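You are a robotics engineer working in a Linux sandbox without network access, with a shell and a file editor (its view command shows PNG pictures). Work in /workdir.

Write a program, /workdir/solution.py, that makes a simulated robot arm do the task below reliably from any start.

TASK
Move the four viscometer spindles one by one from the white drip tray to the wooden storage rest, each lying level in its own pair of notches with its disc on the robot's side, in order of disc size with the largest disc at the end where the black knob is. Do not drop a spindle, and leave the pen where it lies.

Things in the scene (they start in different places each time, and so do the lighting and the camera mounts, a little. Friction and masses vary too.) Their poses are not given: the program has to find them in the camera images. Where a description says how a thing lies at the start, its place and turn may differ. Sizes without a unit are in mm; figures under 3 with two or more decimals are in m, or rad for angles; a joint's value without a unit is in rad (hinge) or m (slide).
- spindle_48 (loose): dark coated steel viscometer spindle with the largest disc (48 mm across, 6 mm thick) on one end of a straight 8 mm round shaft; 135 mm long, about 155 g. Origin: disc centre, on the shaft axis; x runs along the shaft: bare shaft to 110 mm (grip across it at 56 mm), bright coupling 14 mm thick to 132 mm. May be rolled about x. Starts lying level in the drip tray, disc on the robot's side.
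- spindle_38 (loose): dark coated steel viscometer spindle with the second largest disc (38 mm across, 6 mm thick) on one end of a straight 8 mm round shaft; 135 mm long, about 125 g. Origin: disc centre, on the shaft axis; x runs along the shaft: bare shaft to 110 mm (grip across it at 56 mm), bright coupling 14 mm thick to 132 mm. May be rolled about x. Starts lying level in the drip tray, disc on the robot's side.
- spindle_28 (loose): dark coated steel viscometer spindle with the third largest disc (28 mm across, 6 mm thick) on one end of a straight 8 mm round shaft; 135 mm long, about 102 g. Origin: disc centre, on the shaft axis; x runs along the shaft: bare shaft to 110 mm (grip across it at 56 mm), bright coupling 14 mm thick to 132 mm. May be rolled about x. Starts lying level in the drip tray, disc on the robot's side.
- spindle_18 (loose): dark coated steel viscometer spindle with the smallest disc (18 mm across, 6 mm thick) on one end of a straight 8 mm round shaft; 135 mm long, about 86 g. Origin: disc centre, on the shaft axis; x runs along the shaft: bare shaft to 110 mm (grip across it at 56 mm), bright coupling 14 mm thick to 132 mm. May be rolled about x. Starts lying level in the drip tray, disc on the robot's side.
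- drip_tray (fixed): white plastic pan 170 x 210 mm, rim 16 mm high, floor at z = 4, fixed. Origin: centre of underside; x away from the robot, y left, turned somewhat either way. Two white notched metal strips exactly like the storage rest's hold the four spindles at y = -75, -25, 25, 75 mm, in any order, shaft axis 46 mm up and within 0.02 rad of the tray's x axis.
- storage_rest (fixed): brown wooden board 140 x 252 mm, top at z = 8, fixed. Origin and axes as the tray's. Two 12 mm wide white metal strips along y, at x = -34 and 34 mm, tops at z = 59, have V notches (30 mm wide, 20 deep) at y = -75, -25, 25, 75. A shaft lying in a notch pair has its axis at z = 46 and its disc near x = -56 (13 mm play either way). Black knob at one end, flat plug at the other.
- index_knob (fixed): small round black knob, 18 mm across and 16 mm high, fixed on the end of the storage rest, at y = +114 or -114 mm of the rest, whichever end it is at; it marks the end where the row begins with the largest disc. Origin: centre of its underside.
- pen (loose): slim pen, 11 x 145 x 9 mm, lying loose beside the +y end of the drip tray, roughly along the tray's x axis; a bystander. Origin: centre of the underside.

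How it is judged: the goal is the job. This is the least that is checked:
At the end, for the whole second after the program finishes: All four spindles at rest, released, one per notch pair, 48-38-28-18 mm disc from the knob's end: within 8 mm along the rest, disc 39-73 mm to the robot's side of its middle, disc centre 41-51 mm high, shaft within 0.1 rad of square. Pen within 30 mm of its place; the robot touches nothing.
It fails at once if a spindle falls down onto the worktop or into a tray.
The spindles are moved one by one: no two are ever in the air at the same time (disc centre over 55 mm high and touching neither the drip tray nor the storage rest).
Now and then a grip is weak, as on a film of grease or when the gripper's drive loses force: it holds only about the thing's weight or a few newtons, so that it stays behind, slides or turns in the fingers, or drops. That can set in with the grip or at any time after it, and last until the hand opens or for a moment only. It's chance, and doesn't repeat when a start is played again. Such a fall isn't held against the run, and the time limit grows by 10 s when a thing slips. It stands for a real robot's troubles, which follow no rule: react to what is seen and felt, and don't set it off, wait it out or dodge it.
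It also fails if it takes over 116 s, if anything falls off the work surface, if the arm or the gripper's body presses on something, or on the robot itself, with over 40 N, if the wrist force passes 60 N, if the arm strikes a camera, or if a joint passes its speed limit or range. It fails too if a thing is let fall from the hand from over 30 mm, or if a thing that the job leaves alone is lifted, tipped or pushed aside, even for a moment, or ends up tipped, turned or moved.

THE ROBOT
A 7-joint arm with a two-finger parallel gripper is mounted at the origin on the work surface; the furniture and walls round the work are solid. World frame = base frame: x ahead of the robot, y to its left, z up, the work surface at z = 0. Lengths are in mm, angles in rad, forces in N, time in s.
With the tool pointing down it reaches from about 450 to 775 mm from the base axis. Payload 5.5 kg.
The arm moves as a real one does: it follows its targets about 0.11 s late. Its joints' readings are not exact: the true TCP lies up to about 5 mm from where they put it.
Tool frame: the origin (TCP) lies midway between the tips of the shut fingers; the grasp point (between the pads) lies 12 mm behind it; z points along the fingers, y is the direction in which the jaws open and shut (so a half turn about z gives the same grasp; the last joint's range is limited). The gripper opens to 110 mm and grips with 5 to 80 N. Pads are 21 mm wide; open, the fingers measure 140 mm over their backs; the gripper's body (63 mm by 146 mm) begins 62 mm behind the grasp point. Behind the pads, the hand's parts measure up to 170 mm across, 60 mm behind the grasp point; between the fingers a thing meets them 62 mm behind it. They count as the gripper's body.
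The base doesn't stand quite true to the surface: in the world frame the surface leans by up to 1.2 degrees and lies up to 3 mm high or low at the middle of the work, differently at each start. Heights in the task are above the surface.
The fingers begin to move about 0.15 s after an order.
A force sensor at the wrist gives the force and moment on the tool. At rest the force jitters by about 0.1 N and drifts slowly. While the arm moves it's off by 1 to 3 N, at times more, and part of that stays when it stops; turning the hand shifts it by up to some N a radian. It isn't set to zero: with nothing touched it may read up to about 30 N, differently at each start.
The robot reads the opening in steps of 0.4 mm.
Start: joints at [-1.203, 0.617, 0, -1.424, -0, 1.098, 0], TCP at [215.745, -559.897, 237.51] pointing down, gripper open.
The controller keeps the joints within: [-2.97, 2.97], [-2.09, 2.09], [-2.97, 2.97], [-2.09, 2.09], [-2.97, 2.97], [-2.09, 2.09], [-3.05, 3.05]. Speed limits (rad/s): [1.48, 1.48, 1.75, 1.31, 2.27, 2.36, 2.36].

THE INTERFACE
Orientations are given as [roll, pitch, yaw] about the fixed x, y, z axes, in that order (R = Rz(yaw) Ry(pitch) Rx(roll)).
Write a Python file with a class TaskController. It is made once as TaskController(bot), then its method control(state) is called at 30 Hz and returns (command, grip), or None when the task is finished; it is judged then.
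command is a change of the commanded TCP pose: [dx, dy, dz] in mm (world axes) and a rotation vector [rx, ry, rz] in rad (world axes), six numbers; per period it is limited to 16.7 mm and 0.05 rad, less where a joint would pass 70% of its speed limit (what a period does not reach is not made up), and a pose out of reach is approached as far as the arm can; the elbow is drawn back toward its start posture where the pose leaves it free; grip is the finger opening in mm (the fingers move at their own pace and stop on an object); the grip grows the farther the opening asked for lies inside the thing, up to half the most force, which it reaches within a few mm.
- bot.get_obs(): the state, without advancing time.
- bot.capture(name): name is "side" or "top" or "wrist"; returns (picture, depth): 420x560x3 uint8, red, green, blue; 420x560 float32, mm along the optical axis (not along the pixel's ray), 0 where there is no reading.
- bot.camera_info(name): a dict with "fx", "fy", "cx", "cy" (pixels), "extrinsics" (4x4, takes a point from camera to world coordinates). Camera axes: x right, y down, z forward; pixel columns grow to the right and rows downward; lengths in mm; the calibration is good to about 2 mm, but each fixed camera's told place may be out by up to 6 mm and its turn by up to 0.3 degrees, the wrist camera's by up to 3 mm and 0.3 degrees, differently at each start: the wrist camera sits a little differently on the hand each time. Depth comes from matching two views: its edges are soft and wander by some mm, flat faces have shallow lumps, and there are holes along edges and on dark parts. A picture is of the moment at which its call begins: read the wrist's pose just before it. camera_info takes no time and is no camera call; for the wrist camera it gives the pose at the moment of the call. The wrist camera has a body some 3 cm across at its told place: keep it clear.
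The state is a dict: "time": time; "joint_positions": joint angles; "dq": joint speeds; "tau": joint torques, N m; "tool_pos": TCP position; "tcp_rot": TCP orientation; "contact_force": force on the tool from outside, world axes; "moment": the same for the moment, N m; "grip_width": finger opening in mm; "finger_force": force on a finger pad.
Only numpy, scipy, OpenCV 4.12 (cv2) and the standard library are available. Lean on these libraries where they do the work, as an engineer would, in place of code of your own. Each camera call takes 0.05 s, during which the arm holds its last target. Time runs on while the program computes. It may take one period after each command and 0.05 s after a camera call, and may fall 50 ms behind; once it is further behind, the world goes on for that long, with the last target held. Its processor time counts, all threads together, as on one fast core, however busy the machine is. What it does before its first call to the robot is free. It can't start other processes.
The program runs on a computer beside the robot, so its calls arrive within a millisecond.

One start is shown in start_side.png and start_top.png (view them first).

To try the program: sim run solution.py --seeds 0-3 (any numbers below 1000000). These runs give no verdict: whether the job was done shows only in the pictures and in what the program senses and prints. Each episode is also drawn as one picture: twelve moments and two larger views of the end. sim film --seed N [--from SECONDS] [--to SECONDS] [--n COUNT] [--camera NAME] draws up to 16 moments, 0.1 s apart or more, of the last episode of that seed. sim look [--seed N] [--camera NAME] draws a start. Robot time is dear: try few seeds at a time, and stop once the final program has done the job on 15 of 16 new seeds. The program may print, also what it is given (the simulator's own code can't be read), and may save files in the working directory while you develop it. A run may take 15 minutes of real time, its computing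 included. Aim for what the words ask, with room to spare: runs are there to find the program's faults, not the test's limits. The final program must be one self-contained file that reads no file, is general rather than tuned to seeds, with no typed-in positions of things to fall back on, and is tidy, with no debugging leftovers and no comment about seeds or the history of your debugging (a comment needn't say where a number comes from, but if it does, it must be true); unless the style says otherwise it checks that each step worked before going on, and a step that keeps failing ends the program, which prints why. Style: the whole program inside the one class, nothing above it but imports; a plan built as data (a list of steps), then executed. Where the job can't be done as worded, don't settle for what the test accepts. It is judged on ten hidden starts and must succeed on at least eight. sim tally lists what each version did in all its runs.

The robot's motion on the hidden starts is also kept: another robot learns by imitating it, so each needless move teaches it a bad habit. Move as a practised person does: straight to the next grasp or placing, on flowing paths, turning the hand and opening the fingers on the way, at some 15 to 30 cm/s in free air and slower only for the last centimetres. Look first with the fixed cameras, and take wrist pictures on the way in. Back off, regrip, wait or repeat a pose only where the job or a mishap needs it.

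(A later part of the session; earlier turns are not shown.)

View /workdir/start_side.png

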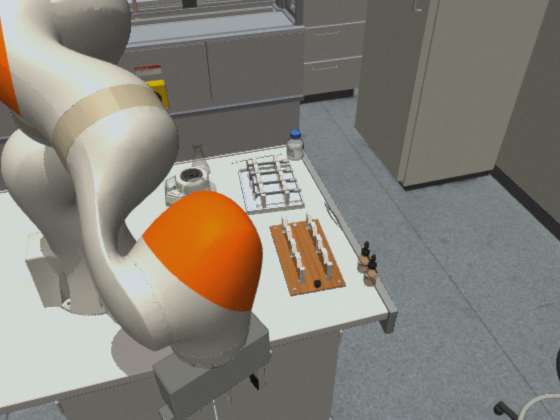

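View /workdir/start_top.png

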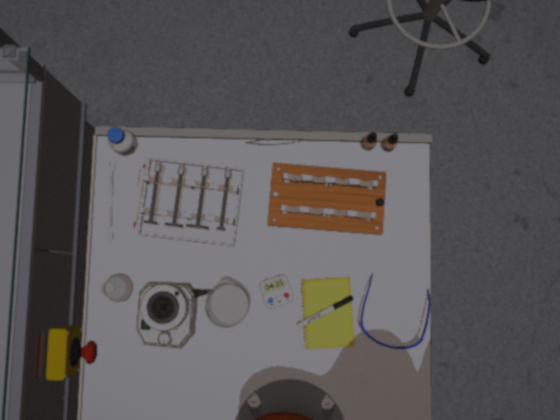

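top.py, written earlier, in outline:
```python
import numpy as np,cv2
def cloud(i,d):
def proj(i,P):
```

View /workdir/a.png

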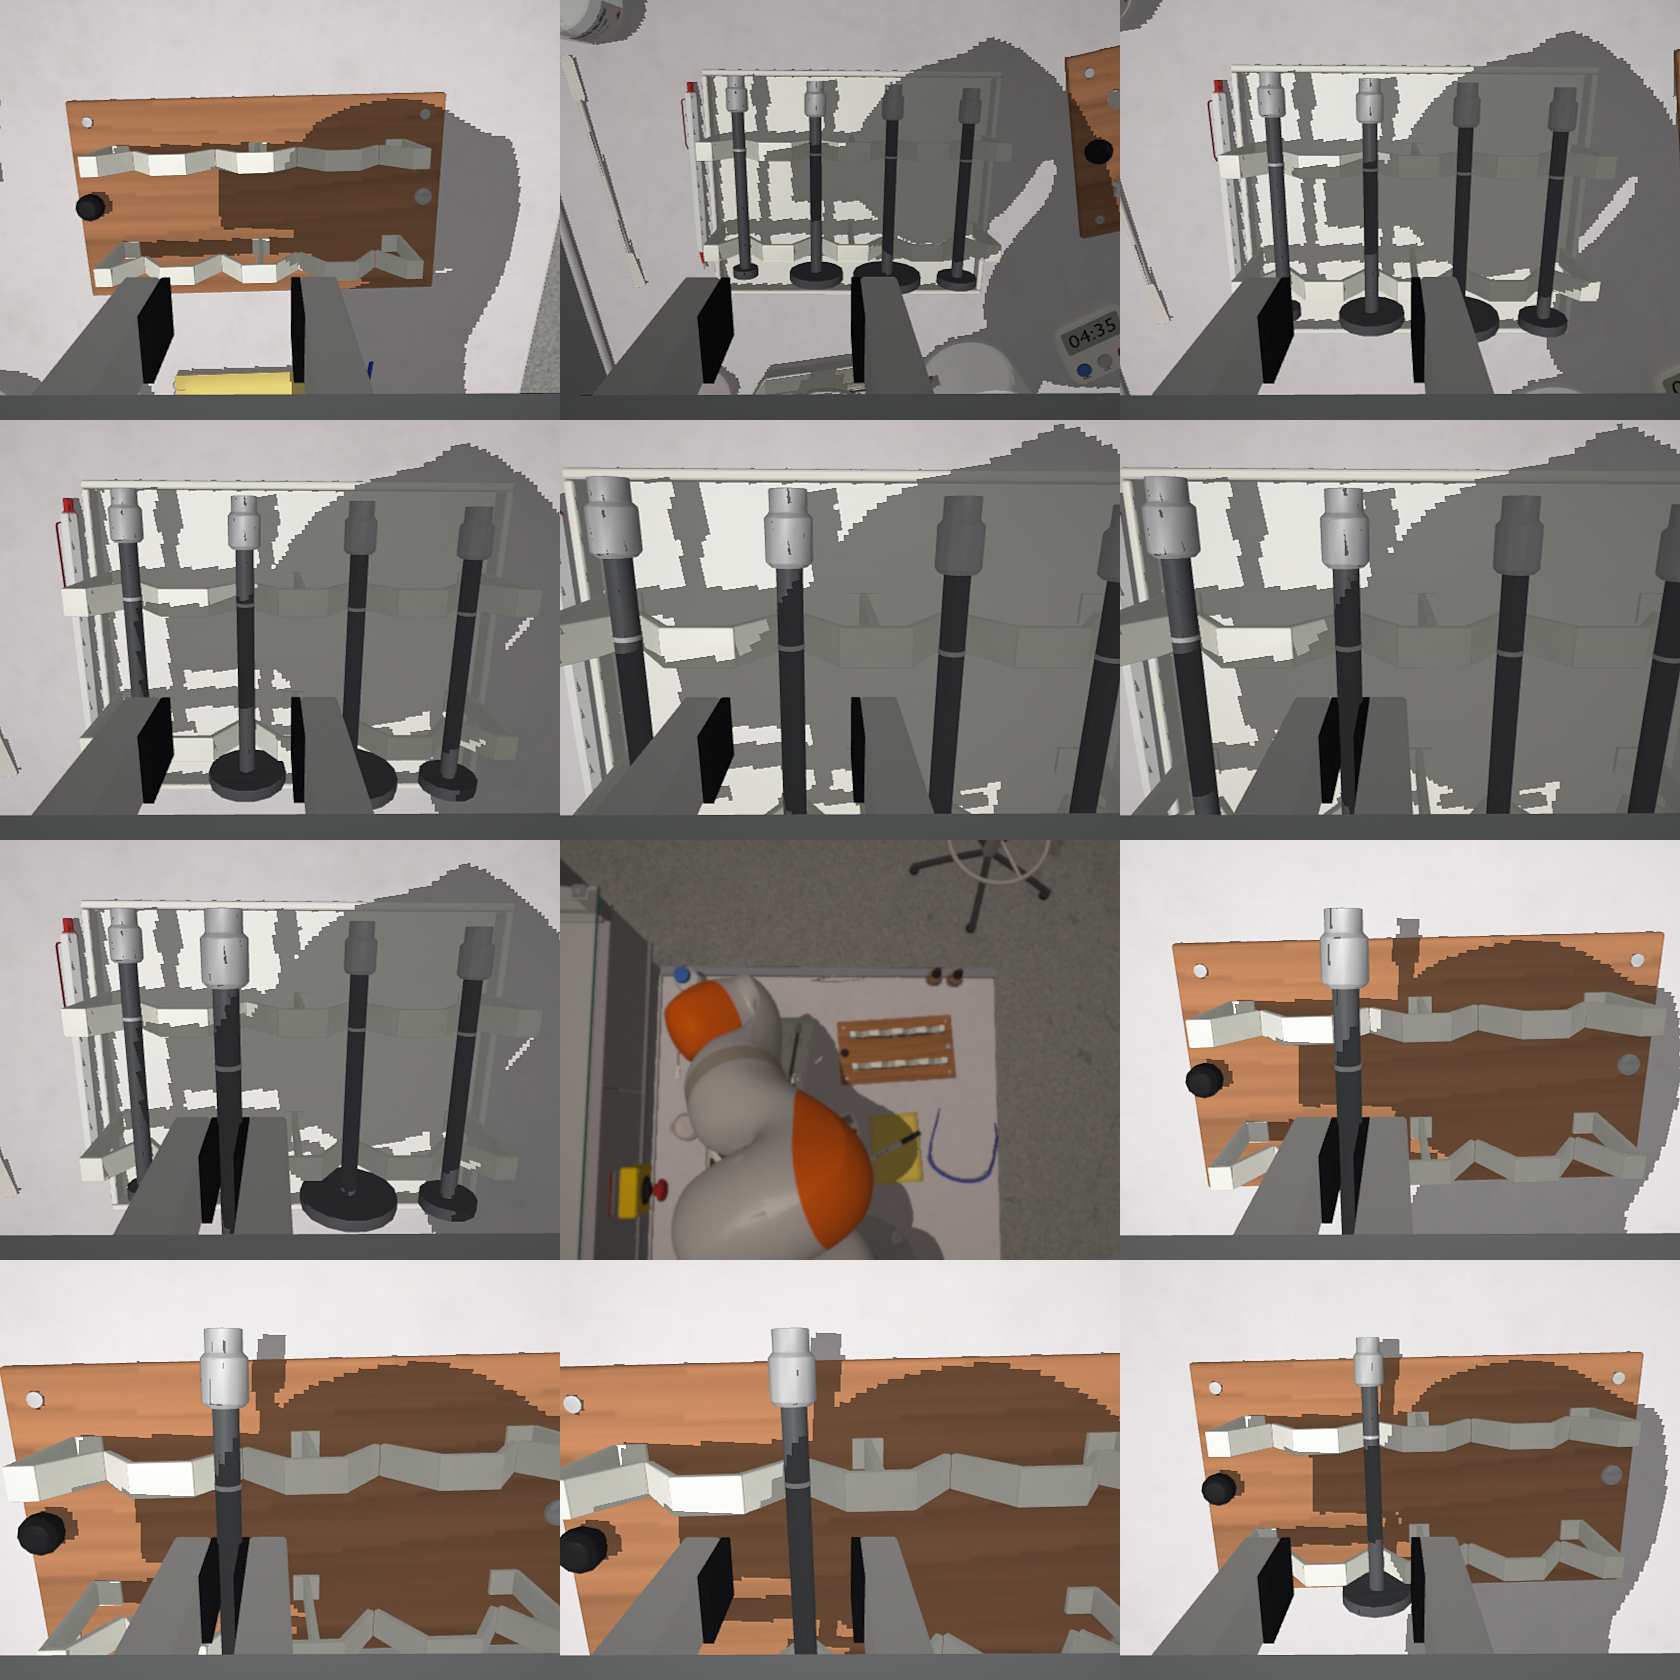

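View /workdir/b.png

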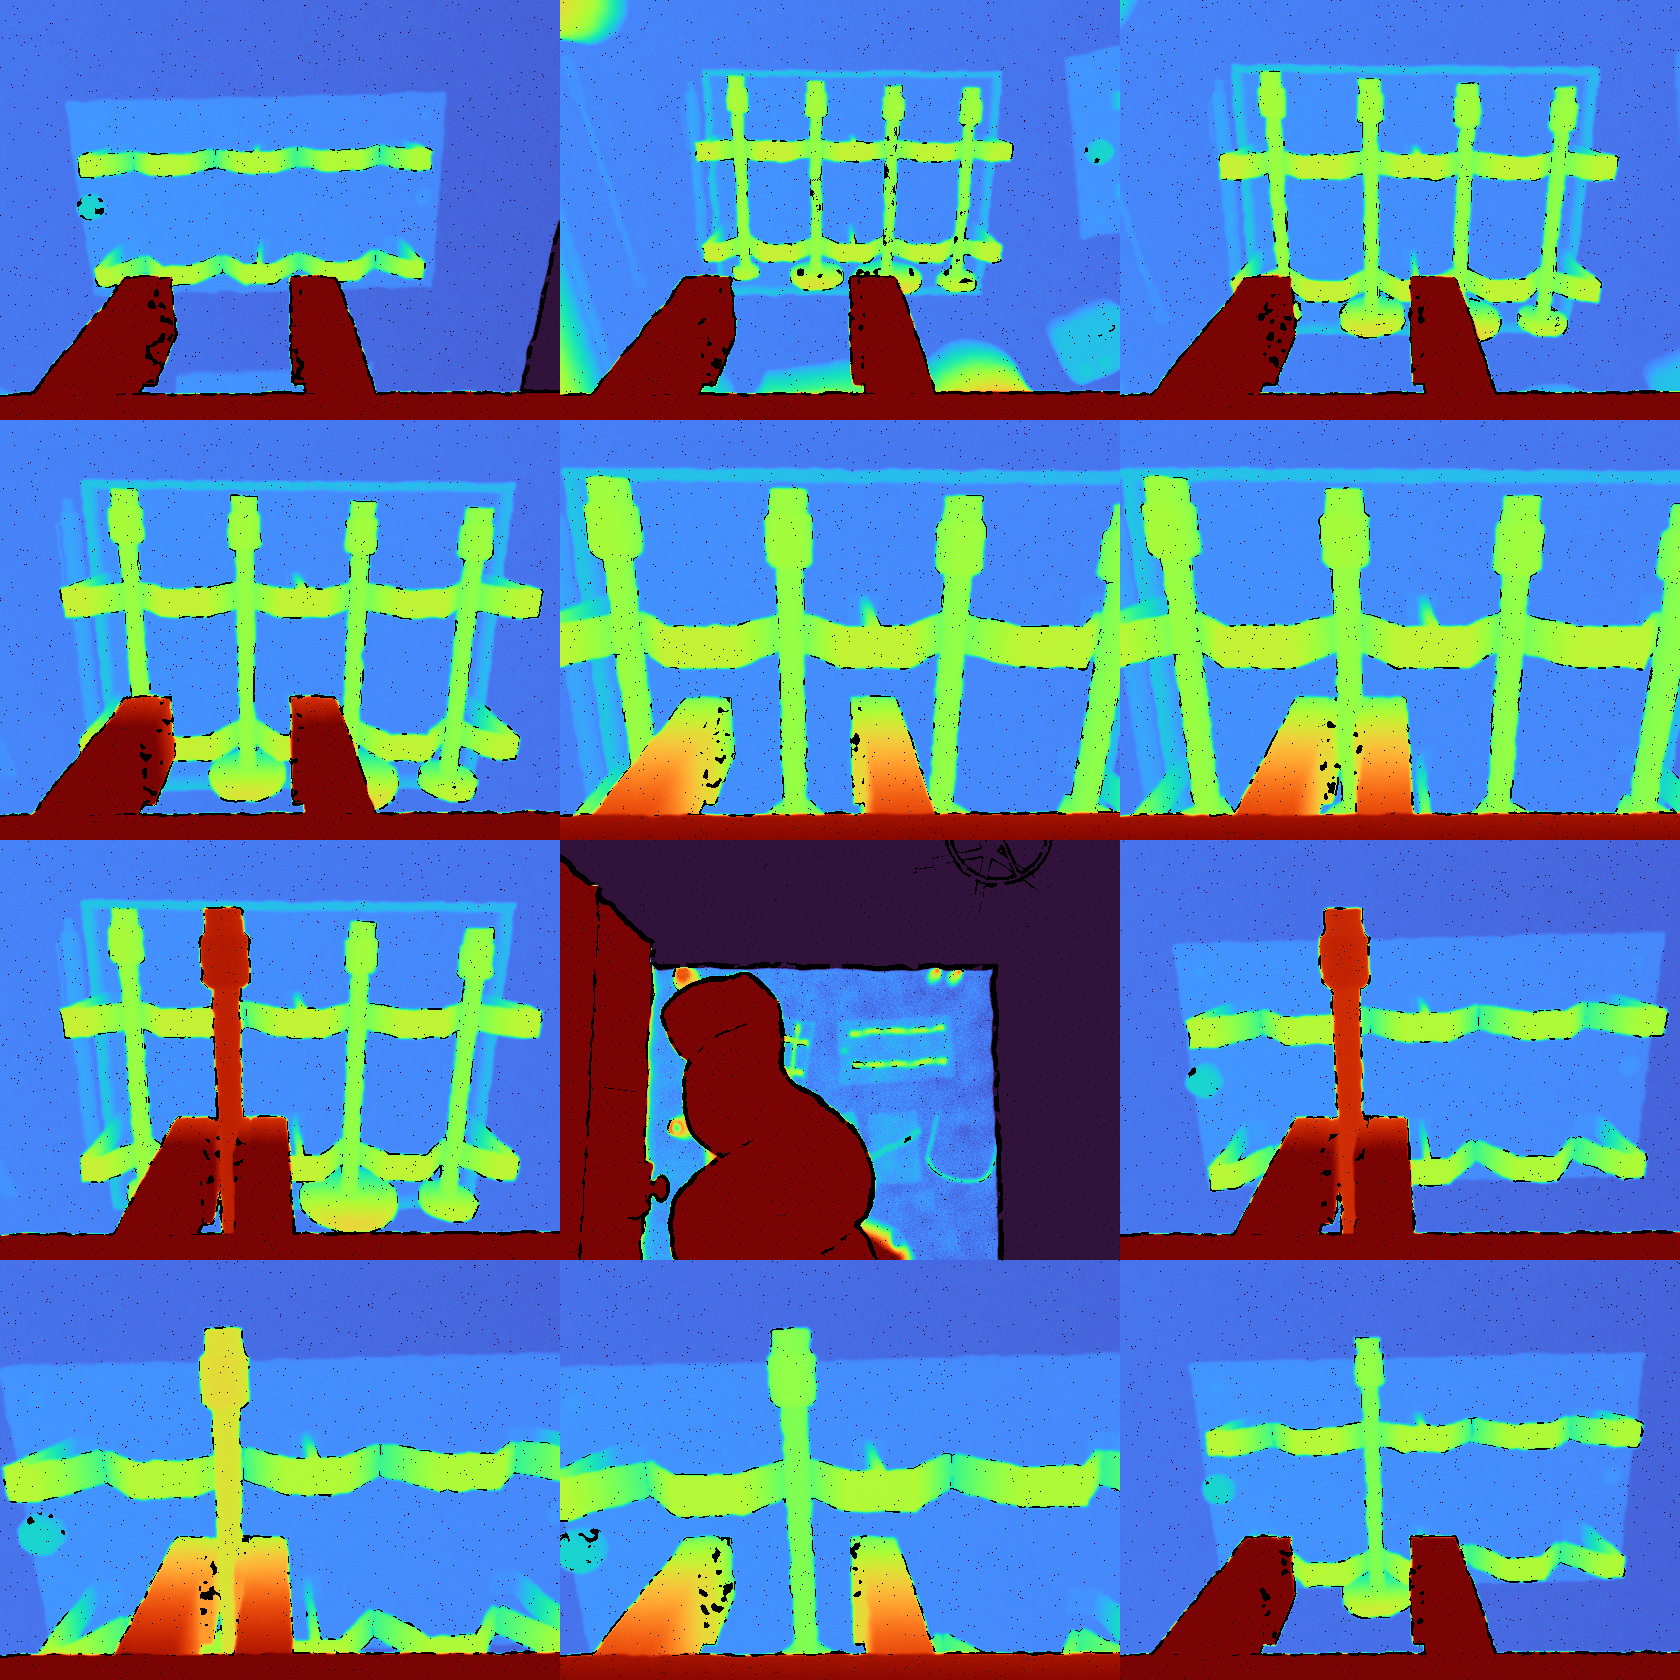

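```bash
cd /workdir; cat > v3.py <<'E'
import pickle,glob,cv2,numpy as np
from scipy.spatial.transform import Rotation as Ro
from top import *
np.set_printoptions(precision=2,suppress=True,linewidth=200)
L=[]
for f in sorted(glob.glob('d/p_*')):
    o=pickle.load(open(f,'rb'));L.append((o['st'],)+o['wrist'])
log,pics=pickle.load(open('d/q_328266.pkl','rb'));L+=pics[1:5]
ims=[]
for st,i,c,d in L:
    R=Ro.from_euler('xyz',st['tcp_rot']).as_matrix();Q=(cloud(i,d)-st['tool_pos'])@R
    m=(d>0)&(Q[...,2]<8)&(Q[...,2]>-45);q=Q[m];out=[]
    for sg in (-1,1):
        f=q[q[:,1]*sg>0];y=f[:,1]*sg-st['grip_width']/2
        x0=np.median(f[(y>4)&(y<10)&(f[:,2]>-30)&(f[:,2]<-6),0])
        g=f[(abs(f[:,0]-x0)<1)];zt=np.percentile(g[:,2],99.7)
        g=g[(g[:,2]>zt-25)&(g[:,2]<zt-3)]
        out+=[x0,zt,*(np.percentile(g[:,1]*sg,[2,50,98])-st['grip_width']/2)]
    print(np.array(out),st['grip_width'],(i['extrinsics'][:3,3]-st['tool_pos'])@R)
    ims.append(cv2.resize(c[250:400,:,::-1],None,fx=1.5,fy=1.5))
cv2.imwrite('a.png',np.hstack([np.vstack(ims[:5]),np.vstack(ims[5:])]))
st,i,c,d=pics[1];P=cloud(i,d)[d>0];p=P[(P[:,2]>35)&(P[:,2]<80)&(P[:,0]>400)]
r=cv2.minAreaRect(p[p[:,2]>62,:2].astype('f4'));print(r)
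for st,i,c,d in pics[1:6]:
    P=cloud(i,d)[d>0];h=P[:,2]-.012*P[:,1];H=np.histogram(h,np.arange(0,76))[0];print([(k,H[k]) for k in range(1,74) if H[k]>max(H[k-1],H[k+1],500)])
for st,i,c,d in L: print(c[330,395:425:3].max(1),c[330,145:175:3].max(1))
E
python3 v3.py
```

View /workdir/a.png

```text
[-11.98  -2.6    0.21   6.6   13.33 -11.85  -2.52  -0.81   3.81  11.42] 110.63 [ -68.97  -16.41 -137.38]
[-14.04  -1.12   1.01   7.13  13.81 -14.22  -0.1   -1.62   3.39  11.16] 110.63 [ -68.98  -16.41 -137.38]
[ -9.78  -2.5    0.48   6.89  13.43 -10.02  -0.8   -1.39   3.38  11.36] 110.63 [ -68.98  -16.42 -137.38]
[-10.41  -2.87   0.9    7.19  14.04 -10.36  -3.41  -2.08   2.88  10.23] 110.63 [ -68.97  -16.41 -137.37]
[-12.48  -0.     0.31   6.63  13.19 -12.37   0.57  -0.68   4.5   12.07] 110.63 [ -68.97  -16.42 -137.38]
[-10.7   -2.03  -2.     4.58  11.47 -10.2    0.24   1.16   5.17  13.59] 110.63 [ -68.98  -16.41 -137.39]
[-10.42  -2.64   1.61   8.16  14.66 -10.48  -2.56  -1.39   5.16  11.4 ] 39.96 [ -68.97  -16.4  -137.36]
[-10.39  -2.39   1.52   8.08  14.59 -10.45  -2.57  -1.47   4.9   11.45] 39.96 [ -68.97  -16.4  -137.38]
[-10.33  -1.69   1.54   8.27  14.64 -10.5   -2.32  -1.38   5.2   11.41] 39.96 [ -68.97  -16.41 -137.37]
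[-10.42  -2.03   1.59   8.32  14.84 -10.42  -1.9   -1.4    4.84  11.47] 39.96 [ -68.96  -16.42 -137.36]
((466.470947265625, -82.59461975097656), (97.27206420898438, 200.0291748046875), 3.8443288803100586)
[(5, np.int64(61323)), (13, np.int64(24847)), (64, np.int64(2320))]
[(5, np.int64(47895)), (9, np.int64(14782)), (13, np.int64(4855)), (20, np.int64(1854)), (23, np.int64(2112)), (28, np.int64(580)), (55, np.int64(2636)), (64, np.int64(2150))]
[(5, np.int64(50804)), (9, np.int64(21125)), (20, np.int64(1983)), (54, np.int64(4106)), (64, np.int64(2977))]
[(5, np.int64(37589)), (9, np.int64(26738)), (20, np.int64(2707)), (54, np.int64(6203)), (64, np.int64(4202))]
[(5, np.int64(12662)), (8, np.int64(39002)), (20, np.int64(4042)), (54, np.int64(10505)), (64, np.int64(4467))]
[13 15 15 16 11 13 12 13 14 16] [ 97  97  99  98  98  99  97 103 100  97]
[182   0  11  11  13   8  11   9  16  18] [ 96  97  97  97  98  96  96  94  97 100]
[ 9 10  7 12 13 13  9  6 11 11] [82 82 85 83 84 84 83 84 81 85]
[ 0 11 12 12 11 10 10 12 12 17] [90 92 91 91 90 90 91 91 91 92]
[22 25 24 24 23 22 21 27 28 28] [89 89 89 88 89 90 89 89 88 92]
[28 28 30 30 29 29 32 31 32 69] [109 110 109 110 110 110 110 110 109 113]
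[115 113 113 114 114 114 114 114 113 114] [14 17 13 12 15 11 13 11 13  0]
[178 177 174 175 176 177 182 183 145  90] [ 9  9  9 11  8  8 10 11  9  0]
[217 217 225 119  53  66  68  72  72  75] [14 15 11  9  9 10 10 13 14  0]
[117 115 116 116 115 117 116 116 115 116] [10 14  9 12 11 12 14 12 10  0]
```

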